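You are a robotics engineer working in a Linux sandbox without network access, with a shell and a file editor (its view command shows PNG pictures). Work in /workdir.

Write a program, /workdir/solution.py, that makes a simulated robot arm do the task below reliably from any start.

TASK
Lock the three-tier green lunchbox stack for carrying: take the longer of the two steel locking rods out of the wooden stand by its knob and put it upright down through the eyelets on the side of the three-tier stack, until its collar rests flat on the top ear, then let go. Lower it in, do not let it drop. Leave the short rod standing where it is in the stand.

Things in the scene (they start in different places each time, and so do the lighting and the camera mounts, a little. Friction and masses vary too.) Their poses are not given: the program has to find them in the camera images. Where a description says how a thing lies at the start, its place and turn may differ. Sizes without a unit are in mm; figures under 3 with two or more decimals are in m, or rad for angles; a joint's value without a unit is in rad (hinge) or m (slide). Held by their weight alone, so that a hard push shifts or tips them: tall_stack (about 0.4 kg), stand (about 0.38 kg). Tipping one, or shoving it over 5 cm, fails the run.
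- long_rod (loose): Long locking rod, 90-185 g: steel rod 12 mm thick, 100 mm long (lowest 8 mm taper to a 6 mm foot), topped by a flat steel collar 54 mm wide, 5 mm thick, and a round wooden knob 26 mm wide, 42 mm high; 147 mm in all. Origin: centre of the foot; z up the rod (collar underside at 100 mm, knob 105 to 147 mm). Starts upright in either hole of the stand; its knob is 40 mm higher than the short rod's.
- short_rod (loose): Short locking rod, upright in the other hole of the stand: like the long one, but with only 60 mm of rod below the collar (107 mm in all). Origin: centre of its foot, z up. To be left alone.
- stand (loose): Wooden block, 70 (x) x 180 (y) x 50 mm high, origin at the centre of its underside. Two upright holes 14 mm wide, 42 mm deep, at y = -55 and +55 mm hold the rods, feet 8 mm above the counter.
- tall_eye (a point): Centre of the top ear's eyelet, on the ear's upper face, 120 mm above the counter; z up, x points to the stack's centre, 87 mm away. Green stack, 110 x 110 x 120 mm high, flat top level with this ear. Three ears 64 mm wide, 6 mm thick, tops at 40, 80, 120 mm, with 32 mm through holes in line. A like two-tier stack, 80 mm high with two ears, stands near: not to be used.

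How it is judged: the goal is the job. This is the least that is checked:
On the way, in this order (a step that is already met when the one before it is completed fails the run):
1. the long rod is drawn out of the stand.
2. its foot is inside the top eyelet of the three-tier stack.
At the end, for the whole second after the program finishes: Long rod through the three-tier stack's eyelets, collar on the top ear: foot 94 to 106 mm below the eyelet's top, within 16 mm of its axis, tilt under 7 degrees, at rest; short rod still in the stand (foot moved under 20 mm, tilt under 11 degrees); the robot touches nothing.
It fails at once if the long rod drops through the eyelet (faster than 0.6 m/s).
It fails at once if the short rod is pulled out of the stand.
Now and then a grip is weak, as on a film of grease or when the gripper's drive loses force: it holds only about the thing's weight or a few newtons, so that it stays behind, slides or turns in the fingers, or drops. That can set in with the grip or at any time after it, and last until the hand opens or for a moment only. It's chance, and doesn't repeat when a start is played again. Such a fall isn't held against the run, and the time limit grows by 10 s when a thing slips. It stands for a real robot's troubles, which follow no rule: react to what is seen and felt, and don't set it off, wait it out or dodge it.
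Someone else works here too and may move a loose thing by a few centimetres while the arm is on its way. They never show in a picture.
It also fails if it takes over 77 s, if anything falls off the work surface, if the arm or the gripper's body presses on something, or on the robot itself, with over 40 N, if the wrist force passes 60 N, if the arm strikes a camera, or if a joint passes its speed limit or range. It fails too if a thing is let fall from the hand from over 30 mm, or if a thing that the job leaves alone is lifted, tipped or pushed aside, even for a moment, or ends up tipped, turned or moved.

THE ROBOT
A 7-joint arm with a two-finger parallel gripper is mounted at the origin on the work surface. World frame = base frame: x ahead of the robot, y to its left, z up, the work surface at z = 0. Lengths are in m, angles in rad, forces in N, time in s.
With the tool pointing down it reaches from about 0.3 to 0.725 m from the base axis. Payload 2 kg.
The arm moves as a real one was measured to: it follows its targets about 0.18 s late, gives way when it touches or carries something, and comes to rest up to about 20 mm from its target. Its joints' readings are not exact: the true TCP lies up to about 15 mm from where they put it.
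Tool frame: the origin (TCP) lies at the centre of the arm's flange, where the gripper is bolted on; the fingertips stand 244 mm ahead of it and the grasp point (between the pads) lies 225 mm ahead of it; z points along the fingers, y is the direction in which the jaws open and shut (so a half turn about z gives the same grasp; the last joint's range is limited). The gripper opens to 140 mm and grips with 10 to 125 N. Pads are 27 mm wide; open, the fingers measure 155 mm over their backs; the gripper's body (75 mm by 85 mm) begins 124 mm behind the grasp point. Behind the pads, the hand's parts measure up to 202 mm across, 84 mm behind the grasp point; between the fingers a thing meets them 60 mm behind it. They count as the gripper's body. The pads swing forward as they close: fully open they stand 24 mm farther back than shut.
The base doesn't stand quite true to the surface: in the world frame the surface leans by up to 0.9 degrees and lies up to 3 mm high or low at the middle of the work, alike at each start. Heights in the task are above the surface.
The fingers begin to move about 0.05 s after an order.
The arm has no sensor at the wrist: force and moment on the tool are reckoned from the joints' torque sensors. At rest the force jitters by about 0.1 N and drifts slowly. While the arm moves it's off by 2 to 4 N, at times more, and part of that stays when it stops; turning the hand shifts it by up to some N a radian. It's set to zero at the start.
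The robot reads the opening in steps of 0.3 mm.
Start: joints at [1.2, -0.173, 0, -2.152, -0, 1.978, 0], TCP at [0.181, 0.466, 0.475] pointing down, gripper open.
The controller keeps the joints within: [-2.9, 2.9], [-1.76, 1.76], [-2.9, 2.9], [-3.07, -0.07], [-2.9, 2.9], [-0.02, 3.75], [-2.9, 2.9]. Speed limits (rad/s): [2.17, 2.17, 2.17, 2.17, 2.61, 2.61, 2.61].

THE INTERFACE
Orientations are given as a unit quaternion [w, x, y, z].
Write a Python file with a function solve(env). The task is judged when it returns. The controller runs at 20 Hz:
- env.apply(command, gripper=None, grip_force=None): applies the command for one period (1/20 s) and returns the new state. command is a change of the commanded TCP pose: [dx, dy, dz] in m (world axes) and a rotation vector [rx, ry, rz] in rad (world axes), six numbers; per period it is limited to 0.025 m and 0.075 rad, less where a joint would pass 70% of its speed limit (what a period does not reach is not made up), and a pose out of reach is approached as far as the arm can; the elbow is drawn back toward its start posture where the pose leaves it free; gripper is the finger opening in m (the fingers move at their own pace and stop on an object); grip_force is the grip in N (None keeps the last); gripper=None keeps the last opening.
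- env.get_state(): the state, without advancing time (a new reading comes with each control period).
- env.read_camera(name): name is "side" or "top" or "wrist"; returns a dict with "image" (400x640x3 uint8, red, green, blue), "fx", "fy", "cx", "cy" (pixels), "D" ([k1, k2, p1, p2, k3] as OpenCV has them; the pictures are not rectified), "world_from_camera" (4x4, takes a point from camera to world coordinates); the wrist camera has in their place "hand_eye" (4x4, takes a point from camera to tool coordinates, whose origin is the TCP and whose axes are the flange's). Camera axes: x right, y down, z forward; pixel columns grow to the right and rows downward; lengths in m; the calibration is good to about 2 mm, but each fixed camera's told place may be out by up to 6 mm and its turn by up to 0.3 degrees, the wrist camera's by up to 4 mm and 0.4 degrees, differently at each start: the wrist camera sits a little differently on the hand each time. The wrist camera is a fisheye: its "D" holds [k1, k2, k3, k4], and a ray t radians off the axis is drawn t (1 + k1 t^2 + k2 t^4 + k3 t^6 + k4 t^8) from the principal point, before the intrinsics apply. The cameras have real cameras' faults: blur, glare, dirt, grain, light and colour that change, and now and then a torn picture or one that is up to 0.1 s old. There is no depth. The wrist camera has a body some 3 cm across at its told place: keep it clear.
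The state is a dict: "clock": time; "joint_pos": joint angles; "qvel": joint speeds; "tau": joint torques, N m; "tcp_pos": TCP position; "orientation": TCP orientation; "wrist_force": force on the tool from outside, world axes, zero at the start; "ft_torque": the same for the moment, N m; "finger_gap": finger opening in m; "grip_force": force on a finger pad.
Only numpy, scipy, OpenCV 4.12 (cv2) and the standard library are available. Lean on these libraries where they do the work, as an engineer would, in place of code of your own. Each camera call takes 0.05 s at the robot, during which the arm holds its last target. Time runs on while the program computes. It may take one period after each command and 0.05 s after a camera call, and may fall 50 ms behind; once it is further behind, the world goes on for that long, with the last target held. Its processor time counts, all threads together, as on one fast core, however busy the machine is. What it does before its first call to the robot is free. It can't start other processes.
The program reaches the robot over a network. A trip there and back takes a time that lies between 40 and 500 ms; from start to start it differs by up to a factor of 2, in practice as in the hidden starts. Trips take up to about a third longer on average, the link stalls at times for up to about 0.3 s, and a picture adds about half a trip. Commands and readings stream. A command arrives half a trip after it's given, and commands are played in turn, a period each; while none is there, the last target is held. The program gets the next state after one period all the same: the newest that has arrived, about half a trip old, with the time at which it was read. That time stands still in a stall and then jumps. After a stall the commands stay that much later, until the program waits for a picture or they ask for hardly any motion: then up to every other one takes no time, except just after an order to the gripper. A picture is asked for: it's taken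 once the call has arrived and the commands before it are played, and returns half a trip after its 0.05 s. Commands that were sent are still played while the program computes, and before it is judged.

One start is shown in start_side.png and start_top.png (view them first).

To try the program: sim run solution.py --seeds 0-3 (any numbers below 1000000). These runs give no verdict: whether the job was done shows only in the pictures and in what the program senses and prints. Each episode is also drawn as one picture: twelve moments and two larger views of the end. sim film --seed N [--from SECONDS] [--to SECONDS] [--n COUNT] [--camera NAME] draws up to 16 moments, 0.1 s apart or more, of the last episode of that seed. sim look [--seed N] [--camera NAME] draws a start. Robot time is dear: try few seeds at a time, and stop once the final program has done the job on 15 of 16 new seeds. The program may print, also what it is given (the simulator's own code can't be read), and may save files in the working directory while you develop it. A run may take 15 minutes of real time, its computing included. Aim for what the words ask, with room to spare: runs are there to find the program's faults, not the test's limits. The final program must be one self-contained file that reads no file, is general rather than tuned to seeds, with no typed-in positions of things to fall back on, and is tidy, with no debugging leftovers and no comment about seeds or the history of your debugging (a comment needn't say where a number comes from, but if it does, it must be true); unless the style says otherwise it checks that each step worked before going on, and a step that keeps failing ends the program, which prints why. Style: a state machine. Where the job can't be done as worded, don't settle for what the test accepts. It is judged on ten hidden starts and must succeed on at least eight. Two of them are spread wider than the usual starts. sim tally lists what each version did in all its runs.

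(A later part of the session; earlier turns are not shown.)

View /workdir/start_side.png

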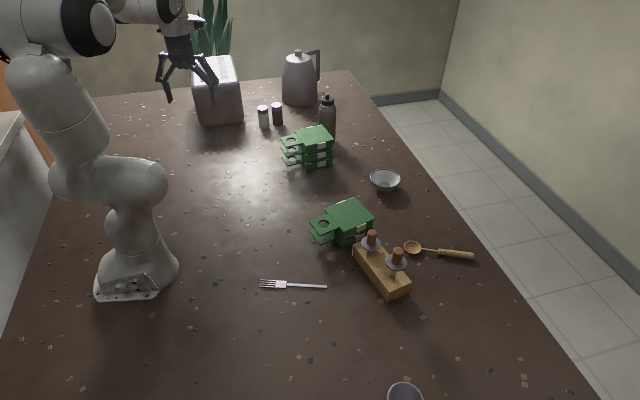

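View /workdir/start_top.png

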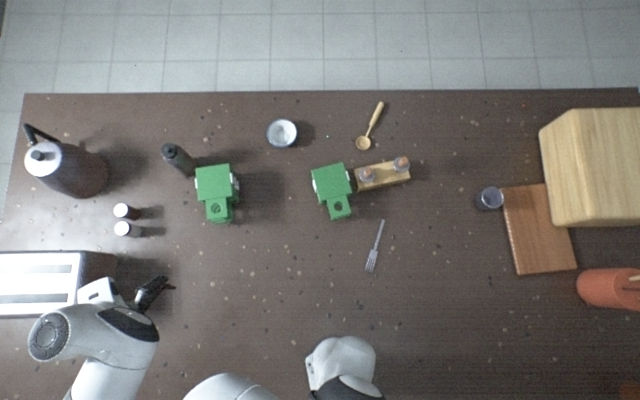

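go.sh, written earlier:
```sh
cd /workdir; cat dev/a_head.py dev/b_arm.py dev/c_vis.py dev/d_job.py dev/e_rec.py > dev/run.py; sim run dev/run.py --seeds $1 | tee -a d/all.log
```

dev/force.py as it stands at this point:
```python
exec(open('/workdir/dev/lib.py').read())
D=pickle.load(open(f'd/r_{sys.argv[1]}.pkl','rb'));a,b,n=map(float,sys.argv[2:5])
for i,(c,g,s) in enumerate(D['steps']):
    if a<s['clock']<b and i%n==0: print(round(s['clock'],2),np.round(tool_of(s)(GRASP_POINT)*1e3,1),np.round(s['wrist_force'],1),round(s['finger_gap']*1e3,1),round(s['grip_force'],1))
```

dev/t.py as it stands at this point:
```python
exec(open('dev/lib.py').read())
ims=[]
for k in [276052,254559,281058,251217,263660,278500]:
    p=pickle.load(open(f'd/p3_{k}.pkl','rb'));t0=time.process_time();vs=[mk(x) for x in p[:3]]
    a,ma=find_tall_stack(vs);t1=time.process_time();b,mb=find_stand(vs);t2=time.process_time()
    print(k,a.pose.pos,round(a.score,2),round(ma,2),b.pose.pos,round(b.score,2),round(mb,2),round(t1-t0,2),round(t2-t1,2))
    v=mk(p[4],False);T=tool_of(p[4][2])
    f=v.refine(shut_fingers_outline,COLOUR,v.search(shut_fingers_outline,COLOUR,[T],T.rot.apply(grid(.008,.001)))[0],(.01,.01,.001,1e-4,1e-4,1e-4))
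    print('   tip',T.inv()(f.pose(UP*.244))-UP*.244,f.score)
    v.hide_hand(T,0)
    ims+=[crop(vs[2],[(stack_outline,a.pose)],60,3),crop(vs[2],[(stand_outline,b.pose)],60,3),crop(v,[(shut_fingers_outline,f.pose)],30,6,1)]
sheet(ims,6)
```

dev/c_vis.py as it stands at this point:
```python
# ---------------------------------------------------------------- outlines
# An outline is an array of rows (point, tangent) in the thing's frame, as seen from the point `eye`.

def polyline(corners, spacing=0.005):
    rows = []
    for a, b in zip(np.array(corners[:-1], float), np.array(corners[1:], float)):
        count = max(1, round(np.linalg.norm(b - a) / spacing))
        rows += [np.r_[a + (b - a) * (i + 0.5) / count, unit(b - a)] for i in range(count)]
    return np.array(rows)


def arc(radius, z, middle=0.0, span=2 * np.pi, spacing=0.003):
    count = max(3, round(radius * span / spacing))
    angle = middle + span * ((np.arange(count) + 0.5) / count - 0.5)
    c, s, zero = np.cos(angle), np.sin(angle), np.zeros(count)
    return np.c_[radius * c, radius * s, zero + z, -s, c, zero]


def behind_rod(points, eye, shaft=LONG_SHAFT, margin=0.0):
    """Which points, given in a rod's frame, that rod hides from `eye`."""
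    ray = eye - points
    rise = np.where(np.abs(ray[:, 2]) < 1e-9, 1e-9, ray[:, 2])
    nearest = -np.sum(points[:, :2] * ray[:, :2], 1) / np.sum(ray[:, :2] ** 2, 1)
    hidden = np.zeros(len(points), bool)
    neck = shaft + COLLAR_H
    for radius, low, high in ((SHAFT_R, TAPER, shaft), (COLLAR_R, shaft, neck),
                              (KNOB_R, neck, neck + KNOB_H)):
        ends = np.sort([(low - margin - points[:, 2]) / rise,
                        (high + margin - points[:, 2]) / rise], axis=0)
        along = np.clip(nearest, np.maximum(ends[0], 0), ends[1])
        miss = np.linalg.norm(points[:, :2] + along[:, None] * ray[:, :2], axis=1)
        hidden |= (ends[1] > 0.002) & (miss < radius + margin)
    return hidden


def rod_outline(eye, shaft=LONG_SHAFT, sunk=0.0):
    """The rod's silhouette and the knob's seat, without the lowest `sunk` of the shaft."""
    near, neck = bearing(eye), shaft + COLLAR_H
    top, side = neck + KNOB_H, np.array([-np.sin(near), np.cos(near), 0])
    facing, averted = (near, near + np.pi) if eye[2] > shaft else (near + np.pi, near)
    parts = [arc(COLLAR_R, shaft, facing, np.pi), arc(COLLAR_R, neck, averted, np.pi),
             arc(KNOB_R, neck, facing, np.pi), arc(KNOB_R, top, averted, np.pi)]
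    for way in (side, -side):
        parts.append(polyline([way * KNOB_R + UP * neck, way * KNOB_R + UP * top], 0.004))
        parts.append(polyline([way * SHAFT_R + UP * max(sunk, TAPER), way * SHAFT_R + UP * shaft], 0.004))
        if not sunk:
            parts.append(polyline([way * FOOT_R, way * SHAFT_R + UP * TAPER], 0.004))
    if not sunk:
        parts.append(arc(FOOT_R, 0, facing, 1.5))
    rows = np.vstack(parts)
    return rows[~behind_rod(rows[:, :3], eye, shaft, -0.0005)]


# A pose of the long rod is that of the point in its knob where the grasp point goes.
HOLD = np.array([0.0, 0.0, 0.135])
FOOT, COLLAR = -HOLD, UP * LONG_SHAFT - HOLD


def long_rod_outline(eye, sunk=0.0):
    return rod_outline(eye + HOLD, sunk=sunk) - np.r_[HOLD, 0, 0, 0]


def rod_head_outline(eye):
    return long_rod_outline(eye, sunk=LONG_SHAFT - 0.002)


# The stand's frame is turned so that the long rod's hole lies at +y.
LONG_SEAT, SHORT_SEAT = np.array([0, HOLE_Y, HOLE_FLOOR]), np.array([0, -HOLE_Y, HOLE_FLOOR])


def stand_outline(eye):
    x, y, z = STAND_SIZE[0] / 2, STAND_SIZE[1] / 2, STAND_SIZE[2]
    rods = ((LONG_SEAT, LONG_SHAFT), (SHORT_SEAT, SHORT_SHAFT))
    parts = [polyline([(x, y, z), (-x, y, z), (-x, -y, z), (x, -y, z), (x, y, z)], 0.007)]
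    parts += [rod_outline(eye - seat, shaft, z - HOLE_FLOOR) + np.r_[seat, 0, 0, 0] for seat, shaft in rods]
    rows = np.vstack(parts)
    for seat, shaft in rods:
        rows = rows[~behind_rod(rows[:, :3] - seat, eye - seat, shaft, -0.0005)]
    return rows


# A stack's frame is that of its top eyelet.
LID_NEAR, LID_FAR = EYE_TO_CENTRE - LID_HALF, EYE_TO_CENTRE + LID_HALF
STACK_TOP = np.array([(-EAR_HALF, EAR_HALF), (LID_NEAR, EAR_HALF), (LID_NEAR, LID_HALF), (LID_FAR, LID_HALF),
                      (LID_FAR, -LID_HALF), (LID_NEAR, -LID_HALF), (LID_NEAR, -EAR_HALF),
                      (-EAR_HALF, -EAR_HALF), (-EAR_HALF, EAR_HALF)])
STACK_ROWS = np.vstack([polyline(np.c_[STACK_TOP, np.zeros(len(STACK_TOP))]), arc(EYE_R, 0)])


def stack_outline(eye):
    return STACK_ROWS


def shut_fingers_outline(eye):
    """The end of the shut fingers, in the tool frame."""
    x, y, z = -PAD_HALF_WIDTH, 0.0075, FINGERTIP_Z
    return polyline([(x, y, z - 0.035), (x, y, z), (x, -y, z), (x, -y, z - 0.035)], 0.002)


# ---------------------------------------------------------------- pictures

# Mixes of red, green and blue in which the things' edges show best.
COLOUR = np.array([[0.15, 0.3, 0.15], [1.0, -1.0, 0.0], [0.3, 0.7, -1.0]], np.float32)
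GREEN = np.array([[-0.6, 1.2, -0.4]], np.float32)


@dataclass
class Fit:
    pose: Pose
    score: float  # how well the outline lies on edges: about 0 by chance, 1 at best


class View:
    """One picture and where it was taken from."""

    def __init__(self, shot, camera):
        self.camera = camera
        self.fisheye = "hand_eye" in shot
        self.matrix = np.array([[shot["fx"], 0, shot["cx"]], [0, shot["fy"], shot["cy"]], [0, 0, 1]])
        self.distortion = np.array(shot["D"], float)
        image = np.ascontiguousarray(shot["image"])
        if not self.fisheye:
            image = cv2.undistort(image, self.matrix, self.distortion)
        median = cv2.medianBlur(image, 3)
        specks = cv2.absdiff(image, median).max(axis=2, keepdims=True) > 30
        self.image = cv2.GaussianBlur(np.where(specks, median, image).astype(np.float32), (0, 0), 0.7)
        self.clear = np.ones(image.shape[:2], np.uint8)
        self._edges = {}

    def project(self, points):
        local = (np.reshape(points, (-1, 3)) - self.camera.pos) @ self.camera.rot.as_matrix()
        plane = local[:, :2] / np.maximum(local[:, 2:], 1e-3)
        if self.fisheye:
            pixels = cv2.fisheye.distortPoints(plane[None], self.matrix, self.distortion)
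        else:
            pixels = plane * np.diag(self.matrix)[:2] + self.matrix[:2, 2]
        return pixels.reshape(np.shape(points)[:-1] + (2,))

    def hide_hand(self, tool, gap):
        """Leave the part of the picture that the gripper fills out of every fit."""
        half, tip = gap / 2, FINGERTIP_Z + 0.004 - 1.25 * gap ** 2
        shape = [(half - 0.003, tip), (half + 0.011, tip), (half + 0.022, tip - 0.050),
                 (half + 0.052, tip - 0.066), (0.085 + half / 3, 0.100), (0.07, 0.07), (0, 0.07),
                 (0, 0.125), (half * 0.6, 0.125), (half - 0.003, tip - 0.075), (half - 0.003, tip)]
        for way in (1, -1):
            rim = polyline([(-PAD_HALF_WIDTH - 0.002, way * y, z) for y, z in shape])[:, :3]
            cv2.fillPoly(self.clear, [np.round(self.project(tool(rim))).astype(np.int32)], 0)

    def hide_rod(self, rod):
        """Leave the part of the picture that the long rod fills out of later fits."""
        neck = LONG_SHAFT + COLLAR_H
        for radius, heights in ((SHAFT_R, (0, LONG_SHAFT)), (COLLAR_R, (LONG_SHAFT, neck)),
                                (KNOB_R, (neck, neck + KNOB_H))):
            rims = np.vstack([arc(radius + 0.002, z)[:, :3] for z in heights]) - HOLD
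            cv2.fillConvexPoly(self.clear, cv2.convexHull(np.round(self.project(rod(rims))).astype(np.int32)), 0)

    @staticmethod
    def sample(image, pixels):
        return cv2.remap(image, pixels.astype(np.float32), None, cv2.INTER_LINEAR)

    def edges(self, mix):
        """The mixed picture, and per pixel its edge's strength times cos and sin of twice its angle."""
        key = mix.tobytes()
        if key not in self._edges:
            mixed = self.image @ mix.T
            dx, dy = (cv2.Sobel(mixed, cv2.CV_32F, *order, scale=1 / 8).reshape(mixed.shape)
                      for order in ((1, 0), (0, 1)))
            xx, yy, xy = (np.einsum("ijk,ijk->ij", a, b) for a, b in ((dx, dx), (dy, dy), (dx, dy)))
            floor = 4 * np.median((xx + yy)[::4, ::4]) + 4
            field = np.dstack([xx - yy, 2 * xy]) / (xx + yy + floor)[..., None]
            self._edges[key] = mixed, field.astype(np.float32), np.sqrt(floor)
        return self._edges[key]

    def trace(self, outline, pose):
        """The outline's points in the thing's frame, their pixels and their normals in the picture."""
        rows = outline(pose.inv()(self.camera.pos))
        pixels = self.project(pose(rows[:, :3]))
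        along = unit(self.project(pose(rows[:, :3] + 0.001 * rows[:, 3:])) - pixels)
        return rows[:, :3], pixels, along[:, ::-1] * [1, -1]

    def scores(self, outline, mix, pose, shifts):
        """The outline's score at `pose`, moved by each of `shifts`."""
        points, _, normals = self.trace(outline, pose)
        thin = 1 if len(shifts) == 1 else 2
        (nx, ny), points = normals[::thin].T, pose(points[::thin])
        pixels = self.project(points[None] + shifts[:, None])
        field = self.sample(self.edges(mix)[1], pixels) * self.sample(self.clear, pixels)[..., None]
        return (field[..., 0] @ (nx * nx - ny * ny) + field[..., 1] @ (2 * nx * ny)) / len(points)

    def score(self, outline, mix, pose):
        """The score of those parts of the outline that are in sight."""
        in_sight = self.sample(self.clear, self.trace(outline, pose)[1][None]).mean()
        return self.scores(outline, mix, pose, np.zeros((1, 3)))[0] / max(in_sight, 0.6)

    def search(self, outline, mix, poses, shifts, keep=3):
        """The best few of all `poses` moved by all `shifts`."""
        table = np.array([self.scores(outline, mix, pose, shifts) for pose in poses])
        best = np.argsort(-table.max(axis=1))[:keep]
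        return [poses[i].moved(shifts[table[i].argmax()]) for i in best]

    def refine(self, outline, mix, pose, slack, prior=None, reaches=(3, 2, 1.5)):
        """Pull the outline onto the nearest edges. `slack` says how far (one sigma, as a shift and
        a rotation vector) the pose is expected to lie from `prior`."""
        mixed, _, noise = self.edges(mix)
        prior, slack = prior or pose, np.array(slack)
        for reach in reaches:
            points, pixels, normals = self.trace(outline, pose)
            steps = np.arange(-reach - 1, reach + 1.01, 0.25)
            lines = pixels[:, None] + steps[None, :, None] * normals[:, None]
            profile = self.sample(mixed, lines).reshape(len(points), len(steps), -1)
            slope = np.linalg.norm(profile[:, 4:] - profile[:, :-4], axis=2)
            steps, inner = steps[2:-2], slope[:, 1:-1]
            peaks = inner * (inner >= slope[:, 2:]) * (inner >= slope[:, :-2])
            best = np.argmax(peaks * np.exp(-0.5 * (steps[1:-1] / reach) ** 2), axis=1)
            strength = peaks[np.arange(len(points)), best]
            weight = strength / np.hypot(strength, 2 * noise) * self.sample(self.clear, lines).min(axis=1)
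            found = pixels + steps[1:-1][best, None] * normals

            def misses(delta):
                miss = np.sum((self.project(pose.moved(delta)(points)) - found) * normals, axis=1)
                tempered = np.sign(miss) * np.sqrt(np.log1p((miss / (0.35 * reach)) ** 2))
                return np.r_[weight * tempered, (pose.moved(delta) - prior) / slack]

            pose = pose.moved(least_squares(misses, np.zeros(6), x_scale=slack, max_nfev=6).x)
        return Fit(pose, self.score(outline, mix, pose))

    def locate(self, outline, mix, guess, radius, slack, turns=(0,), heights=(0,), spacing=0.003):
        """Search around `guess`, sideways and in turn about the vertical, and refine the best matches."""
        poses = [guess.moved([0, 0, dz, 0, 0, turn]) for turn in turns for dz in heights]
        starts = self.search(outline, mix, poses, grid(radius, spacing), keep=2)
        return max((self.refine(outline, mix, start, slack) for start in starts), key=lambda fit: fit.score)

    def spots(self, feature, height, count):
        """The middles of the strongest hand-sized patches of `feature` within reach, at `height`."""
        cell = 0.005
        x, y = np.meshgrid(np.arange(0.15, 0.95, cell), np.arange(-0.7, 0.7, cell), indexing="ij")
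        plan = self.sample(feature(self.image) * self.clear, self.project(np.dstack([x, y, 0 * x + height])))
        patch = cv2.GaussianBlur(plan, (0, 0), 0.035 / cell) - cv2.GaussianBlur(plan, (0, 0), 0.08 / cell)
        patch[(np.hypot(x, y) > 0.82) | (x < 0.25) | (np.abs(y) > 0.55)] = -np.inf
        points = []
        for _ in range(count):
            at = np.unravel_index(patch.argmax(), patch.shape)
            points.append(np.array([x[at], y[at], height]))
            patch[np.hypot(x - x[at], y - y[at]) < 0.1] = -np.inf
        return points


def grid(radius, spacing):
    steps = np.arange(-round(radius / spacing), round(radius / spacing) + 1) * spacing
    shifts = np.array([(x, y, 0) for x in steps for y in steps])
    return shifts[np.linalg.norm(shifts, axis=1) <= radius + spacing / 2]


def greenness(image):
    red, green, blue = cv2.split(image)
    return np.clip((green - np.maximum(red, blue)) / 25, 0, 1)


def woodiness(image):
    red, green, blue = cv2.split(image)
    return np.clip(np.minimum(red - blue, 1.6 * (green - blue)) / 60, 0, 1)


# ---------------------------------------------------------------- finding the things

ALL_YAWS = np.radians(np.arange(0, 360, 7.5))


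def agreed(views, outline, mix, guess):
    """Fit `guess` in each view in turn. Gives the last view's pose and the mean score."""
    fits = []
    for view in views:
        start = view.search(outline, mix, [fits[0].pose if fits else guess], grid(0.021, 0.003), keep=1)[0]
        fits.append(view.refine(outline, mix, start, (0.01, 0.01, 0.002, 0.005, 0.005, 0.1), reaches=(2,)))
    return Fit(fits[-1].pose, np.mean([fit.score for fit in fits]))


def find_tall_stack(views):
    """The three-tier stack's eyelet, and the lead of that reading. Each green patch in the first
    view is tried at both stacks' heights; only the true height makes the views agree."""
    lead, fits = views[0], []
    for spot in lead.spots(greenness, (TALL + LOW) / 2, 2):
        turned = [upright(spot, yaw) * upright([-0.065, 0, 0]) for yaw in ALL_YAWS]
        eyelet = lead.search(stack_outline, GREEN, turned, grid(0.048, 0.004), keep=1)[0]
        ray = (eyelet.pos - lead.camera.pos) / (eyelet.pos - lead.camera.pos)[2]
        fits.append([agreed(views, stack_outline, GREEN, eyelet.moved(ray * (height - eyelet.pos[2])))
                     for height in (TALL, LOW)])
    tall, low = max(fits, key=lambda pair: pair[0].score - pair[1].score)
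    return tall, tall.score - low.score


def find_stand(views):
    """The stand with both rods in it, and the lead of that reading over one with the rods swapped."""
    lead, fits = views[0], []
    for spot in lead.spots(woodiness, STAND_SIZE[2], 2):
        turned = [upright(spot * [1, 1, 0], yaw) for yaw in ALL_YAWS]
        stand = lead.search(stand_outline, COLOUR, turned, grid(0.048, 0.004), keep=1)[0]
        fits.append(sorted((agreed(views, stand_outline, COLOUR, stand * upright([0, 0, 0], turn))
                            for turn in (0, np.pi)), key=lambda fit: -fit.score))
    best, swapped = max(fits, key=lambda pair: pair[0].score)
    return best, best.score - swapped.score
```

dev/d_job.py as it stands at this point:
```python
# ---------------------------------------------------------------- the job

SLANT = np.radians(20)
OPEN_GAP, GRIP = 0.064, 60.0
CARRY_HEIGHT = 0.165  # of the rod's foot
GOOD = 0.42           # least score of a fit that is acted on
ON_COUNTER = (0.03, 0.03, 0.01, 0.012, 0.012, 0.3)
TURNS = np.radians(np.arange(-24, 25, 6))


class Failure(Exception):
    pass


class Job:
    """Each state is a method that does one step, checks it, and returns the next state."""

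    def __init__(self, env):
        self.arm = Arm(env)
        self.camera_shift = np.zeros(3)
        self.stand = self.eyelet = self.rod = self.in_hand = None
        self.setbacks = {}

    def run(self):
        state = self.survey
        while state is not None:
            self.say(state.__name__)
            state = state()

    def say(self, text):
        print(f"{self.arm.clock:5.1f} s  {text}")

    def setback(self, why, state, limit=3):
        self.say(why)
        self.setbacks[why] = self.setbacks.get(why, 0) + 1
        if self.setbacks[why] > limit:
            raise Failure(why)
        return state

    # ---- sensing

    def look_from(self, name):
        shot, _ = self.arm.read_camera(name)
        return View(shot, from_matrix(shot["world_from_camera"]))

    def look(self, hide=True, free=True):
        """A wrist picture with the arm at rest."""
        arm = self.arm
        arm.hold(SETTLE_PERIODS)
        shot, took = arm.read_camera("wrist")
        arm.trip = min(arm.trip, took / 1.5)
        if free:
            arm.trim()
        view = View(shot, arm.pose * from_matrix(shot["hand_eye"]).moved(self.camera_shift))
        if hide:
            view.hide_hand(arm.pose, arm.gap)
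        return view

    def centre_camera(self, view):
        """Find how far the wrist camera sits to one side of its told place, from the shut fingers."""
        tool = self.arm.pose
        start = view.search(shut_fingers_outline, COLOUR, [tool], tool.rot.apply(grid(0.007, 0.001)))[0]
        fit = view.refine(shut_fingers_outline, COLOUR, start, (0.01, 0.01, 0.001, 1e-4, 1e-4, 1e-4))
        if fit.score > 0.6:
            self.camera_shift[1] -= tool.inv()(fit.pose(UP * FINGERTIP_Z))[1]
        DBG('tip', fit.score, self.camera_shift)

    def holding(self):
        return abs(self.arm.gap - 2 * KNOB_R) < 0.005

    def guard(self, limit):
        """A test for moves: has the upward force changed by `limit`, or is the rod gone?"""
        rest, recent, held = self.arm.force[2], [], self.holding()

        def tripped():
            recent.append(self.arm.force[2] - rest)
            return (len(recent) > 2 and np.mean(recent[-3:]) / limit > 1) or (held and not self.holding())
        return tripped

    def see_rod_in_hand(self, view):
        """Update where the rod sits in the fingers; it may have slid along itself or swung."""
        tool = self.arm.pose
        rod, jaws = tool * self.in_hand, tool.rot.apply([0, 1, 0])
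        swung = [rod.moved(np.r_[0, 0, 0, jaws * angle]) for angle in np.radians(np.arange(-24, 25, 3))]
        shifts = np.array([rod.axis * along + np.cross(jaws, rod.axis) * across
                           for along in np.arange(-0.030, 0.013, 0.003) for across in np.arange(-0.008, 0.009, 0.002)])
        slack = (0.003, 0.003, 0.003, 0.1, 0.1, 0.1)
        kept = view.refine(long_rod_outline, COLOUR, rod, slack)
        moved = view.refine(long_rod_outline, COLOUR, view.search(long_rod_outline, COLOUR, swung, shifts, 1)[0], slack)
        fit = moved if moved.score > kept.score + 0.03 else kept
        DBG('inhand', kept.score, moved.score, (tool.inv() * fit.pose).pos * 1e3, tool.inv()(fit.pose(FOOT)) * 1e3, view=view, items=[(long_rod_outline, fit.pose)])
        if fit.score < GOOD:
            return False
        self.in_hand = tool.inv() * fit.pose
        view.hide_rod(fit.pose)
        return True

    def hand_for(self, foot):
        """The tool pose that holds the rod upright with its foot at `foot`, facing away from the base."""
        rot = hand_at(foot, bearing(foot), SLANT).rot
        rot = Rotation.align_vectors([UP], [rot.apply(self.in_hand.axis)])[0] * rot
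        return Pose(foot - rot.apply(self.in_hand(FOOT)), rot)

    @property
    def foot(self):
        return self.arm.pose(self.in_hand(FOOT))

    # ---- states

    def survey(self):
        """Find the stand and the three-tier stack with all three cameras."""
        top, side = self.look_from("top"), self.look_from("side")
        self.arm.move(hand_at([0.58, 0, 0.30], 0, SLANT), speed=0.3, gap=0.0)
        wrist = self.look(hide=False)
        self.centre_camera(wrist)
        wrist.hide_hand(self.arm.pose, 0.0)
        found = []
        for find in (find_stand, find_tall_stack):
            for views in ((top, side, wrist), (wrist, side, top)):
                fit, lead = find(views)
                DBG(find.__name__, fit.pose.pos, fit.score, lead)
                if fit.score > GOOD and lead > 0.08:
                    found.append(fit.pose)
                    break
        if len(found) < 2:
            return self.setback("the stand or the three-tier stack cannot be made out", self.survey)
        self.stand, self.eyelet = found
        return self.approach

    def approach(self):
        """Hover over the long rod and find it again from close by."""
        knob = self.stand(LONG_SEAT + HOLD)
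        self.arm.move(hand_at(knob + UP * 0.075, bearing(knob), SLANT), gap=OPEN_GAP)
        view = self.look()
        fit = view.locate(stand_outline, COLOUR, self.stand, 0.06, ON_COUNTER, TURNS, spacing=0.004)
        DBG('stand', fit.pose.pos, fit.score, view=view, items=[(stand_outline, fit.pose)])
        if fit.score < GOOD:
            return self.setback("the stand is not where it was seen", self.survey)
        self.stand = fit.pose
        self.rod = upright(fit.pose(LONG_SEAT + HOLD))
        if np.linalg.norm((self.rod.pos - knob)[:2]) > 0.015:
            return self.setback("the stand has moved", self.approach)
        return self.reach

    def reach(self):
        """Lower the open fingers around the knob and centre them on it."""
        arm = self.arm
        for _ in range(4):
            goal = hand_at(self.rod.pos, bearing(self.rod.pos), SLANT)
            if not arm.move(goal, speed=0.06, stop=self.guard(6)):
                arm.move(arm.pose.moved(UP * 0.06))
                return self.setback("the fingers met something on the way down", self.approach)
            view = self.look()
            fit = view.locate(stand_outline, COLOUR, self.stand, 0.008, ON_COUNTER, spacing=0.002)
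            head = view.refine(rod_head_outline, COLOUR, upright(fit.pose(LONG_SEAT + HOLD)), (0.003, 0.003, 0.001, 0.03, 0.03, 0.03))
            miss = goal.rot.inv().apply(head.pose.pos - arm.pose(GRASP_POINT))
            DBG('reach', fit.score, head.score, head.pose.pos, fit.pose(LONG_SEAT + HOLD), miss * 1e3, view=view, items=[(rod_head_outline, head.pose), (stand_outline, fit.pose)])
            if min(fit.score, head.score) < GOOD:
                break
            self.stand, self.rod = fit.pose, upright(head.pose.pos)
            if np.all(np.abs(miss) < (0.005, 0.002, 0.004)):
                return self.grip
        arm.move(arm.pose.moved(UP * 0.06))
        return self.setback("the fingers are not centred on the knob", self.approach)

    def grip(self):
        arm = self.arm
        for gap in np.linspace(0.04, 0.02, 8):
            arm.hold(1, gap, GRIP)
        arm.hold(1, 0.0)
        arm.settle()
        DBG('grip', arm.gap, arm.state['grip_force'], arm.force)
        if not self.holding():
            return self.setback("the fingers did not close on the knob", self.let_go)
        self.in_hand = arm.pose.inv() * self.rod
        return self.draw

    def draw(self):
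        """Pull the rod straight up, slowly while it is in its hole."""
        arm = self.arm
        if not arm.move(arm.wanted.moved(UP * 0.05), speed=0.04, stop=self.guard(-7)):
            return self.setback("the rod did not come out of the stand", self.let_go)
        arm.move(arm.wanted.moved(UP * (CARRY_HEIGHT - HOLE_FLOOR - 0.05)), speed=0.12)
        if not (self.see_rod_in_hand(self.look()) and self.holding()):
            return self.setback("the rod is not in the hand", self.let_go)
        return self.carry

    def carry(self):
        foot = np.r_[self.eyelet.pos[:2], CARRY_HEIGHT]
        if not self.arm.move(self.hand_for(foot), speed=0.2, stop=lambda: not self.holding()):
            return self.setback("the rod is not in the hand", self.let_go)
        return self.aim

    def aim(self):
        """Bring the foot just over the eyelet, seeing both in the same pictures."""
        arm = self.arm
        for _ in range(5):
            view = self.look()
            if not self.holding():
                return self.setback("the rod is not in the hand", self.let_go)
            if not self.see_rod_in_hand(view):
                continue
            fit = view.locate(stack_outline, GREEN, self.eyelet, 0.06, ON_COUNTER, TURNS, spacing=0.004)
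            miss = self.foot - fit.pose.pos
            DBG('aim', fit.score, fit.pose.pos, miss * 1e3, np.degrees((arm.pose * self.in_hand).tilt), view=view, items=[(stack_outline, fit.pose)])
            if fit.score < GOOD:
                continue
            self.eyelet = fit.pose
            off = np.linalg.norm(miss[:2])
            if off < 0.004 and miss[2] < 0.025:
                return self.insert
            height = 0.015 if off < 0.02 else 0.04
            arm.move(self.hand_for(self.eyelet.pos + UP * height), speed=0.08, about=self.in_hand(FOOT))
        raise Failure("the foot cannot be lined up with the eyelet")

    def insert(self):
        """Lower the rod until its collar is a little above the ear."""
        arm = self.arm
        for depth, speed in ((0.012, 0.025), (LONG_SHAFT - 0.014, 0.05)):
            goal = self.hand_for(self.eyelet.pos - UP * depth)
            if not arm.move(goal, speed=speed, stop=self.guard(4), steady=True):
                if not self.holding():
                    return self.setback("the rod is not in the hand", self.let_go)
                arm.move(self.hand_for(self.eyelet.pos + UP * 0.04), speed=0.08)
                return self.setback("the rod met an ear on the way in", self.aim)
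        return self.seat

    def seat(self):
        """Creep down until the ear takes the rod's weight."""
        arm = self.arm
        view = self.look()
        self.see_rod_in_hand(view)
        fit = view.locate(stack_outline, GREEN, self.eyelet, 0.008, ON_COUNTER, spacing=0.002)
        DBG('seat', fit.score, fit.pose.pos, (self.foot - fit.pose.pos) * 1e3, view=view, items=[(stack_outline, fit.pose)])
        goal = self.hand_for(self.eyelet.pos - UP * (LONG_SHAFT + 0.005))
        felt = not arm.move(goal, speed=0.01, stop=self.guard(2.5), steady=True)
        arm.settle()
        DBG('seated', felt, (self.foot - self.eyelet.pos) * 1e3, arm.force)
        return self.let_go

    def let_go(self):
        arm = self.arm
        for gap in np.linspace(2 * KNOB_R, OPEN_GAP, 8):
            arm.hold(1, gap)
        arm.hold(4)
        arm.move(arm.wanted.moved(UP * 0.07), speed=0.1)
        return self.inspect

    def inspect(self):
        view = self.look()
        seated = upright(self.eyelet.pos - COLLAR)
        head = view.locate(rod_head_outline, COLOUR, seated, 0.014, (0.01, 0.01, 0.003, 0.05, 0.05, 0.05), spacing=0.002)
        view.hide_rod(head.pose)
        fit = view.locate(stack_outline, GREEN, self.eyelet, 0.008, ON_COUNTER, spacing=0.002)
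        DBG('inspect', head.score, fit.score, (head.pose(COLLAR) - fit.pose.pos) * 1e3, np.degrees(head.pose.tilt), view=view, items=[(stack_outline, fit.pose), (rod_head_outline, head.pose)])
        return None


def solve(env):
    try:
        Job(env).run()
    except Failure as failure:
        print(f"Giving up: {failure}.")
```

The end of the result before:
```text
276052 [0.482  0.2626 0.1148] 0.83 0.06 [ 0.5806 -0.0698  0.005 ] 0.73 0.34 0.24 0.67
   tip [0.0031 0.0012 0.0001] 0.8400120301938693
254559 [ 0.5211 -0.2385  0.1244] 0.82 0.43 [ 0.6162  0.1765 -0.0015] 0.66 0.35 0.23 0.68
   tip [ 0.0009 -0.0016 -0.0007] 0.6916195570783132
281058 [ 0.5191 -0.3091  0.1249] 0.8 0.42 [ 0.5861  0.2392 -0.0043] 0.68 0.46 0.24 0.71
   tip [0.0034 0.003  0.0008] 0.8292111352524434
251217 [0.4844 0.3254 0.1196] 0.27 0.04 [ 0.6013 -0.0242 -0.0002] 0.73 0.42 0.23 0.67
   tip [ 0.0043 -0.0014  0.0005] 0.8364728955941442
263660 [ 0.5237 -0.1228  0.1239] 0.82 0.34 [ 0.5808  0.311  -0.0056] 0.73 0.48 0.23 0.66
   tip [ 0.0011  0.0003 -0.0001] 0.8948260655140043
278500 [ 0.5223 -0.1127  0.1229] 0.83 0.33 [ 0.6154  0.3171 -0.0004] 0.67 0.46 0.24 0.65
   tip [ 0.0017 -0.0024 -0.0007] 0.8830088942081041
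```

```bash
cd /workdir; cat > dev/t2.py <<'E'
exec(open('dev/lib.py').read())
ims=[]
def agreed(views, outline, mix, guess):
    fits = []
    for view in views:
        start = view.search(outline, mix, [fits[0].pose if fits else guess], grid(0.021, 0.003), keep=1)[0]
        fits.append(view.refine(outline, mix, start, (0.01, 0.01, 0.002, 0.005, 0.005, 0.1), reaches=(2,)))
        print('  ',fits[-1].pose.pos,round(fits[-1].score,2),end='');ims.append(crop(view,[(outline,fits[-1].pose)],50,3))
    print()
    return Fit(fits[-1].pose, np.mean([fit.score for fit in fits]))
for k in [276052,251217]:
    p=pickle.load(open(f'd/p3_{k}.pkl','rb'));vs=[mk(x) for x in p[:3]]
    print(vs[0].spots(greenness,.1,2));find_tall_stack(vs)
sheet(ims,6)
E
python3 dev/t2.py
```

View /workdir/d/m.png

```text
[array([ 0.505, -0.235,  0.1  ]), array([0.555, 0.285, 0.1  ])]
   [ 0.4354 -0.2092  0.1199] 0.8   [ 0.4355 -0.2304  0.1182] 0.18   [ 0.4419 -0.2074  0.1176] 0.55
   [ 0.4436 -0.2194  0.0815] 0.8   [ 0.4425 -0.2232  0.0797] 0.88   [ 0.4444 -0.2263  0.0864] 0.86
   [0.4791 0.2683 0.12  ] 0.8   [0.4764 0.2611 0.118 ] 0.82   [0.482  0.2626 0.1148] 0.85
   [0.4869 0.276  0.0828] 0.79   [0.4868 0.3041 0.0849] 0.84   [0.4849 0.281  0.0898] 0.68
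[array([ 0.53, -0.22,  0.1 ]), array([0.38 , 0.385, 0.1  ])]
   [ 0.4576 -0.2135  0.1198] 0.81   [ 0.4642 -0.2279  0.1181] 0.19   [ 0.4761 -0.2136  0.1143] 0.58
   [ 0.4684 -0.2227  0.0812] 0.82   [ 0.4782 -0.2198  0.0809] 0.83   [ 0.4791 -0.2304  0.0843] 0.84
   [0.4713 0.3361 0.1203] 0.24   [0.4798 0.3424 0.1204] 0.26   [0.4844 0.3254 0.1196] 0.3
   [0.4756 0.3428 0.0808] 0.24   [0.4785 0.335  0.0812] 0.23   [0.4919 0.359  0.0792] 0.21
```

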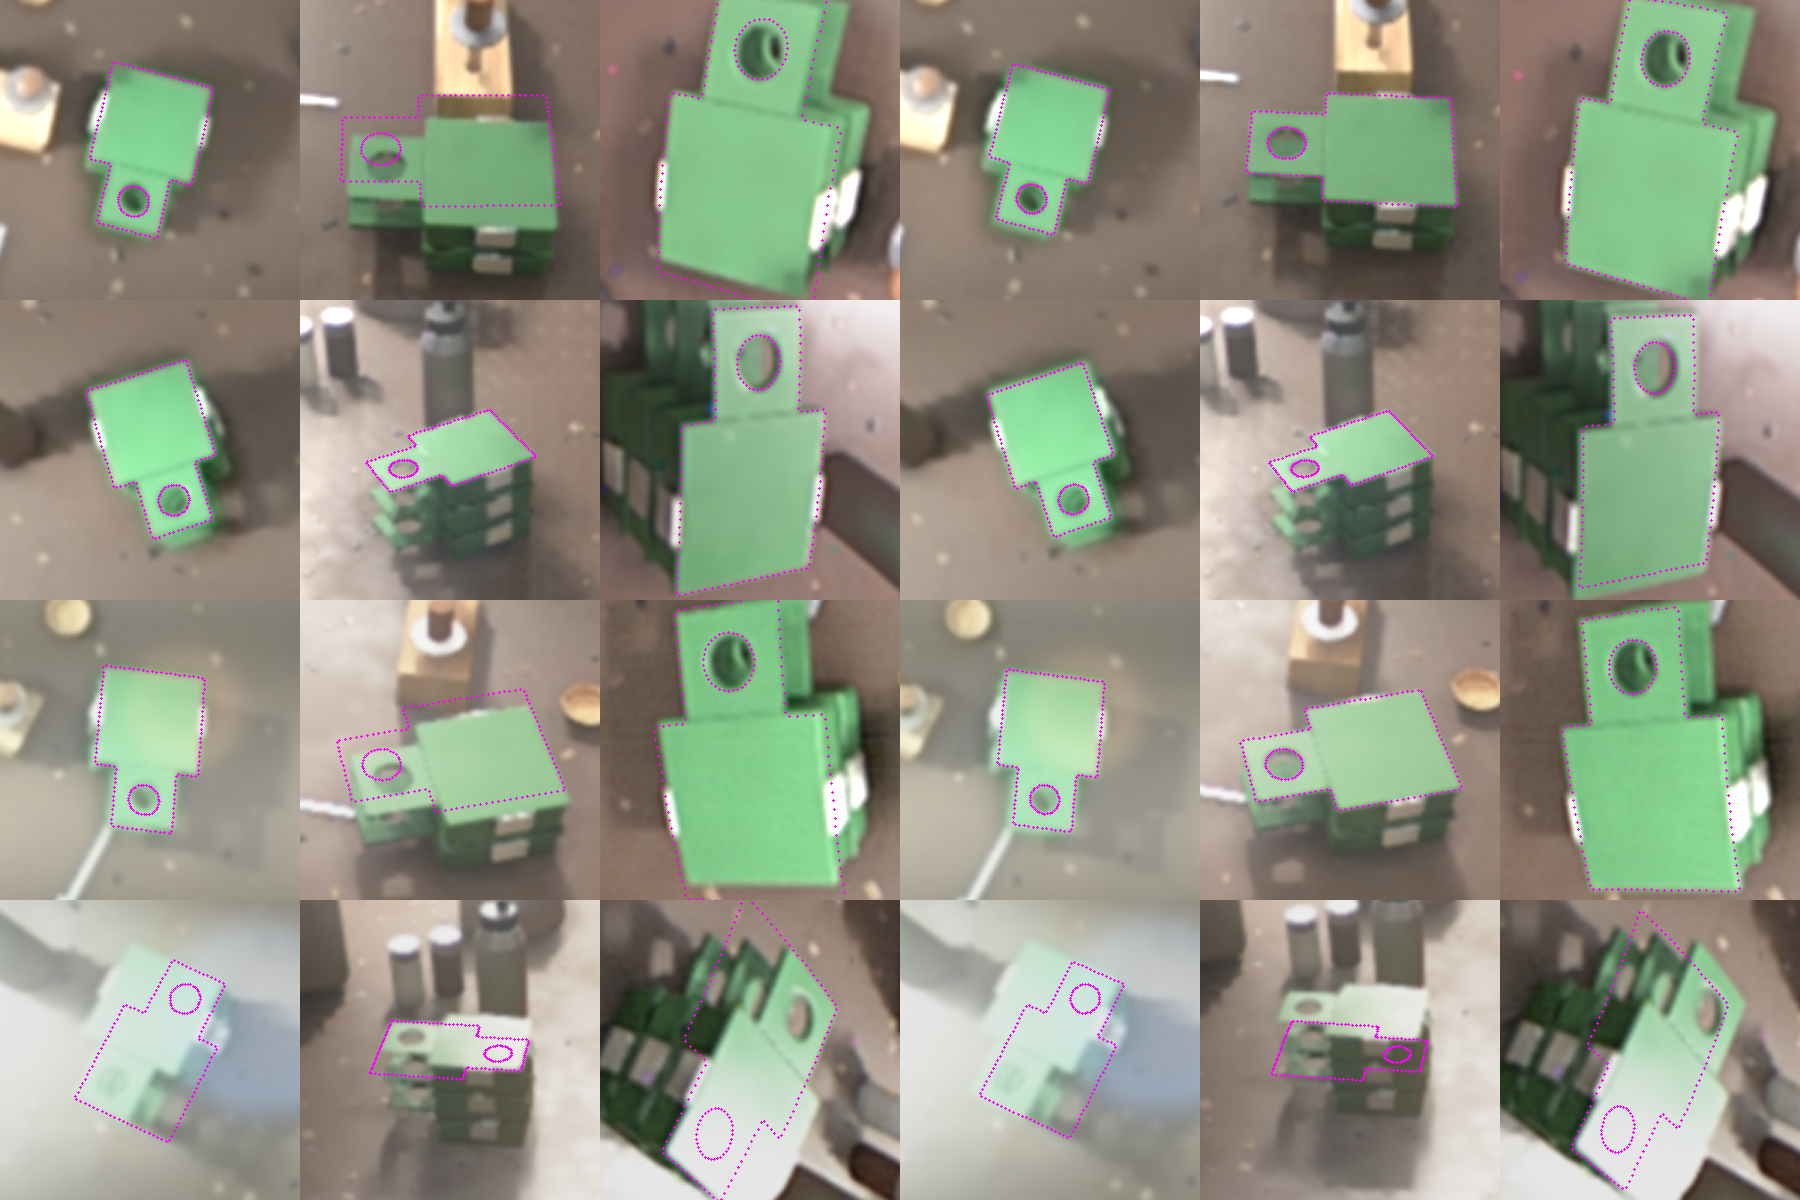

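```bash
cd /workdir; python3 - <<'E'
s=open('dev/c_vis.py').read()
a=s.index('ALL_YAWS =')
s=s[:a]+'''ALL_YAWS = np.radians(np.arange(0, 360, 7.5))
SMALL_TURNS = np.radians([-3, 0, 3])


def sweep(view, outline, mix, spot, middle):
    """The best pose, at any yaw, of a thing whose point `middle` lies near `spot`."""
    turned = [upright(spot, yaw) * upright(-np.array(middle)) for yaw in ALL_YAWS]
    slack = (0.01, 0.01, 0.0005, 0.002, 0.002, 0.1)
    return max((view.refine(outline, mix, start, slack, reaches=(3, 2))
                for start in view.search(outline, mix, turned, grid(0.075, 0.005), keep=3)),
               key=lambda fit: fit.score).pose


def agreed(views, outline, mix, guess):
    """The mean score of `guess` over the views, each of which may be off by its calibration."""
    shifts = grid(0.021, 0.003)
    return Fit(guess, np.mean([view.scores(outline, mix, guess, shifts).max() for view in views]))


def find_tall_stack(lead, views):
    """The three-tier stack's eyelet, and the margin of that reading. Each green patch in the view
    `lead` is tried at both stacks' heights; only the true height makes the views agree."""
    fits = []
    for spot in lead.spots(greenness, (TALL + LOW) / 2, 2):
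        eyelet = sweep(lead, stack_outline, GREEN, spot, (0.065, 0, 0))
        ray = (eyelet.pos - lead.camera.pos) / (eyelet.pos - lead.camera.pos)[2]
        fits.append([agreed(views, stack_outline, GREEN, eyelet.moved(ray * (height - eyelet.pos[2])))
                     for height in (TALL, LOW)])
    tall, low = max(fits, key=lambda pair: pair[0].score - pair[1].score)
    return tall, tall.score - low.score


def find_stand(lead, views):
    """The stand with both rods in it, and the margin of that reading over one with the rods swapped."""
    fits = []
    for spot in lead.spots(woodiness, STAND_SIZE[2], 2):
        stand = sweep(lead, stand_outline, COLOUR, spot, (0, 0, STAND_SIZE[2]))
        fits.append(sorted((agreed(views, stand_outline, COLOUR, stand * upright([0, 0, 0], turn))
                            for turn in (0, np.pi)), key=lambda fit: -fit.score))
        if fits[-1][0].score > 0.5:
            break
    best, swapped = max(fits, key=lambda pair: pair[0].score)
    return best, best.score - swapped.score


'''
s=s.replace("SMALL_TURNS = np.radians([-3, 0, 3])\n","")
s=s.replace("GREEN = np.array([[-0.6, 1.2, -0.4]], np.float32)","GREEN = np.array([[-0.7, 1.2, -0.5], [0.08, 0.12, 0.08]], np.float32)")
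open('dev/c_vis.py','w').write(s)
s=open('dev/d_job.py').read()
s=s.replace('''for views in ((top, side, wrist), (wrist, side, top)):
                fit, lead = find(views)
                DBG(find.__name__, fit.pose.pos, fit.score, lead)
                if fit.score > GOOD and lead > 0.08:''','''for lead in (top, wrist, side):
                fit, margin = find(lead, (top, side, wrist))
                DBG(find.__name__, fit.pose.pos, fit.score, margin)
                if fit.score > GOOD and margin > 0.08:''')
open('dev/d_job.py','w').write(s)
E
cat > dev/t.py <<'E'
exec(open('dev/lib.py').read())
for k in [276052,254559,281058,251217,263660,278500]:
    p=pickle.load(open(f'd/p3_{k}.pkl','rb'));vs=[mk(x) for x in p[:3]]
    for l in vs:
        t0=time.process_time();a,ma=find_tall_stack(l,vs);t1=time.process_time();b,mb=find_stand(l,vs);t2=time.process_time()
        print(k,a.pose.pos,round(a.score,2),round(ma,2),b.pose.pos,round(b.score,2),round(mb,2),round(t1-t0,2),round(t2-t1,2))
E
OMP_NUM_THREADS=1 python3 dev/t.py
```

```text
276052 [0.4803 0.2688 0.12  ] 0.76 0.2 [ 0.5822 -0.0622  0.    ] 0.72 0.41 0.31 0.54
276052 [0.477  0.2583 0.12  ] 0.77 0.18 [ 0.5792 -0.0663 -0.0002] 0.72 0.42 0.31 0.43
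276052 [0.4823 0.2584 0.12  ] 0.77 0.04 [ 0.5825 -0.07    0.001 ] 0.73 0.42 0.36 0.46
254559 [ 0.5295 -0.2272  0.12  ] 0.78 0.38 [0.6232 0.187  0.0001] 0.65 0.32 0.31 0.84
254559 [ 0.5189 -0.2262  0.12  ] 0.78 0.35 [ 0.6102  0.1876 -0.0002] 0.65 0.39 0.29 0.42
254559 [ 0.5222 -0.2402  0.12  ] 0.77 0.44 [ 0.6156  0.1762 -0.0004] 0.65 0.36 0.34 0.44
281058 [ 0.5142 -0.2954  0.12  ] 0.76 0.38 [0.583  0.2524 0.    ] 0.67 0.43 0.29 0.42
281058 [ 0.5159 -0.2858  0.12  ] 0.66 0.32 [ 0.5821  0.2645 -0.0001] 0.58 0.32 0.27 0.4
281058 [ 0.5198 -0.3118  0.12  ] 0.61 0.42 [ 0.5851  0.237  -0.0008] 0.64 0.34 0.34 0.46
251217 [0.3796 0.401  0.12  ] 0.67 0.21 [ 0.5901 -0.0166 -0.    ] 0.72 0.42 0.31 0.44
251217 [0.3874 0.4061 0.12  ] 0.66 0.3 [ 0.6006 -0.0105 -0.0001] 0.71 0.44 0.28 0.41
251217 [0.393  0.3877 0.12  ] 0.67 0.19 [ 0.6015 -0.0239  0.0001] 0.72 0.42 0.35 0.46
263660 [ 0.5257 -0.1083  0.12  ] 0.8 0.32 [0.5813 0.3263 0.    ] 0.71 0.45 0.33 0.44
263660 [ 0.5207 -0.1059  0.12  ] 0.79 0.48 [ 0.5711  0.3265 -0.0001] 0.71 0.47 0.26 0.39
263660 [ 0.5245 -0.123   0.12  ] 0.63 0.21 [ 0.5795  0.3081 -0.0007] 0.72 0.48 0.32 0.44
278500 [ 0.5285 -0.1028  0.12  ] 0.77 0.3 [0.6226 0.3314 0.0001] 0.66 0.46 0.3 0.41
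278500 [ 0.522  -0.1037  0.12  ] 0.78 0.46 [ 0.6131  0.326  -0.0001] 0.67 0.47 0.27 0.4
278500 [ 0.5229 -0.1125  0.12  ] 0.76 0.33 [0.6153 0.317  0.    ] 0.67 0.47 0.34 0.88
```

```bash
cd /workdir; bash dev/go.sh 8-11
```

```text
seed 8: ran (33.97 s, 1.64 s of it while the program computed)
  peaks (forces smoothed over 0.04 s; joint_speed as a share of its limit): {'wrist_N': 2.84, 'joint_speed': 0.29}
  printed:
      0.0 s  survey
             tip 0.417 [0. 0. 0.]
             find_stand [ 0.5822 -0.0622  0.    ] 0.713 0.407
             find_tall_stack [0.4803 0.2688 0.12  ] 0.759 0.202
      4.2 s  approach
             stand [ 0.5798 -0.0682  0.0033] 0.794
      6.8 s  reach
             reach 0.733 0.716 [ 0.5633 -0.1195  0.1435] [ 0.5627 -0.1194  0.1452] [-0.4 -1.3  3.8]
      9.3 s  grip
             grip 0.023 58.728 [-2.   5.3 -0.8]
     10.6 s  draw
             inhand 0.648 0.609 [  0.7   0.1 222.2] [-48.3  -1.8 348. ]
     13.8 s  carry
     15.9 s  aim
             inhand 0.713 0.74 [ -0.9   0.5 221.3] [-45.6  -1.9 348.6]
             aim 0.838 [0.4833 0.2646 0.1209] [-1.5  6.7 40.2] 1.874
             inhand 0.631 0.702 [  2.1   0.9 233. ] [-48.8  -2.2 358. ]
             aim 0.758 [0.4832 0.2647 0.121 ] [-2.  -1.9  1.2] 3.275
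     18.6 s  insert
     21.3 s  seat
             inhand 0.372 0.487 [ -2.7   0.6 235.8] [-17.3   1.3 370. ]
             seat 0.435 [0.4818 0.2669 0.1201] [ 33.4  10.3 -82.1]
             seated False [   9.4    3.8 -101.1] [-0.3  2.2 -1.8]
     30.0 s  let_go
     31.3 s  inspect
             inspect 0.859 0.82 [ 6.5  2.5 -5. ] 1.206
    log 276052
seed 9: ran (35.37 s, 2.13 s of it while the program computed)
  peaks (forces smoothed over 0.04 s; joint_speed as a share of its limit): {'wrist_N': 2.52, 'joint_speed': 0.3}
  printed:
      0.0 s  survey
             tip 0.792 [0.     0.0016 0.    ]
             find_stand [0.6232 0.187  0.0001] 0.641 0.318
             find_tall_stack [ 0.5295 -0.2272  0.12  ] 0.776 0.381
      3.9 s  approach
             stand [0.6173 0.1736 0.0046] 0.793
      7.2 s  reach
             reach 0.709 0.698 [0.6556 0.2236 0.141 ] [0.6532 0.2223 0.1435] [ 3.6 -3.6  5.5]
             reach 0.716 0.695 [0.6557 0.2235 0.1414] [0.6531 0.2224 0.1437] [-1.1 -0.1  2.2]
     10.8 s  grip
             grip 0.023 58.744 [-2.4 -3.5 -0.7]
     12.1 s  draw
             inhand 0.602 0.632 [  0.8   0.6 227.6] [-52.4   2.9 351.7]
     15.2 s  carry
     17.7 s  aim
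             inhand 0.704 0.696 [ -0.3  -0.5 224. ] [-52.    3.1 348.7]
             aim 0.857 [ 0.5195 -0.238   0.1193] [ 6.9 12.  43.5] 0.655
             inhand 0.616 0.644 [ -0.3  -0.6 220.3] [-53.9   3.4 344.2]
             aim 0.849 [ 0.5178 -0.2359  0.1256] [-1.  -1.4 10.4] 1.01
     20.2 s  insert
     22.9 s  seat
             inhand 0.281 0.568 [ -9.2  -0.1 219.6] [-13.3   0.4 354.6]
             seat 0.509 [ 0.5195 -0.2325  0.1215] [ 36.7 -17.8 -74.6]
             seated True [ 22.3  -8.9 -90.3] [-3.2 -1.   0.3]
     31.5 s  let_go
     32.9 s  inspect
             inspect 0.862 0.83 [ 7.7 -3.4 -3.6] 1.739
    log 254559
seed 10: ran (46.2 s, 1.82 s of it while the program computed)
  peaks (forces smoothed over 0.04 s; joint_speed as a share of its limit): {'wrist_N': 2.71, 'joint_speed': 0.29}
  printed:
      0.0 s  survey
             tip 0.852 [ 0.     -0.0029  0.    ]
             find_stand [0.583  0.2524 0.    ] 0.674 0.434
             find_tall_stack [ 0.5142 -0.2954  0.12  ] 0.769 0.375
      4.7 s  approach
             stand [0.5893 0.2446 0.0018] 0.809
      8.1 s  reach
             reach 0.756 0.779 [0.6022 0.3087 0.1384] [0.6011 0.3073 0.1407] [ 5.  -3.   3.9]
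             reach 0.763 0.774 [0.6022 0.3085 0.1387] [0.6013 0.3075 0.1406] [-1.3 -1.   2.2]
     12.4 s  grip
             grip 0.023 58.806 [-0.1625  0.244   0.7118]
     13.9 s  draw
             inhand 0.603 0.439 [ -2.   -1.  225.8] [-43.6   2.4 354.2]
     17.3 s  carry
     20.5 s  aim
             inhand 0.737 0.786 [  1.7   0.2 236.4] [-58.3   2.8 357.3]
             aim 0.774 [ 0.5127 -0.3052  0.1226] [-10.5  14.7  31. ] 8.465
             inhand 0.737 0.733 [  1.   -0.4 234.2] [-53.    2.9 357.9]
             aim 0.695 [ 0.5132 -0.3033  0.1228] [ 3.5 -2.9 14.9] 2.339
             inhand 0.73 0.729 [ -0.1   0.3 232.4] [-51.9   2.5 357.1]
             aim 0.668 [ 0.5121 -0.3034  0.1239] [ 1.2 -0.3 15.7] 1.368
     25.4 s  insert
     28.2 s  seat
             inhand 0.496 0.697 [-11.1   0.3 241. ] [ -2.9   2.5 375.8]
             seat 0.324 [ 0.5101 -0.2997  0.1269] [ 46.6 -30.  -89.2]
             seated False [   6.8   -4.2 -105. ] [ 1.7  0.1 -3. ]
     42.0 s  let_go
     43.3 s  inspect
             inspect 0.732 0.344 [ 8.7 -7.1  7. ] 7.609
    log 281058
seed 11: ran (33.57 s, 1.88 s of it while the program computed)
  peaks (forces smoothed over 0.04 s; joint_speed as a share of its limit): {'wrist_N': 1.97, 'joint_speed': 0.29}
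  printed:
      0.0 s  survey
             tip 0.666 [0.     0.0013 0.    ]
             find_stand [ 0.5901 -0.0166 -0.    ] 0.707 0.407
             find_tall_stack [0.3796 0.401  0.12  ] 0.642 0.211
      4.5 s  approach
             stand [ 0.6008 -0.025   0.0004] 0.798
      7.1 s  reach
             reach 0.756 0.717 [0.6269 0.0287 0.141 ] [0.626  0.0286 0.1425] [-3.1 -0.9  6.6]
             reach 0.752 0.703 [0.6269 0.029  0.1409] [0.626  0.0288 0.1423] [-1.1 -0.5  1.2]
     11.1 s  grip
             grip 0.023 58.911 [-1.3 -0.1  1.6]
     12.6 s  draw
             inhand 0.456 0.389 [  0.6  -0.7 225.5] [-52.5   1.7 349.6]
     15.9 s  carry
     18.2 s  aim
             inhand 0.558 0.556 [ -0.   -0.  227.4] [-48.8   0.7 353.2]
             aim 0.82 [0.394  0.4014 0.1154] [-13.   -2.1  39.4] 1.54
             inhand 0.569 0.569 [ -0.1  -0.2 227.2] [-48.9   0.8 353.1]
             aim 0.825 [0.3931 0.4003 0.1223] [ 3.4  5.4 10.6] 0.222
             inhand 0.581 0.569 [ -0.5  -0.4 226.4] [-49.    0.9 352.4]
             aim 0.842 [0.3932 0.3988 0.1201] [-1.5 -0.4 18.4] 0.199
     22.7 s  insert
     25.6 s  seat
             inhand 0.422 0.399 [  0.4  -1.  228.8] [-44.9   1.2 355.9]
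             seat 0.501 [0.3898 0.401  0.1229] [  7.    0.7 -91.7]
             seated False [   1.     1.4 -102.1] [-2.2 -1.5  0.5]
     29.5 s  let_go
     30.8 s  inspect
             inspect 0.733 0.781 [ 1.4 -2.6 -3.4] 2.108
    log 251217
seed 8 drawn, picture: /workdir/pics/film_14_8.png
seed 9 drawn, picture: /workdir/pics/film_14_9.png
seed 10 drawn, picture: /workdir/pics/film_14_10.png
seed 11 drawn, picture: /workdir/pics/film_14_11.png
4 run
```

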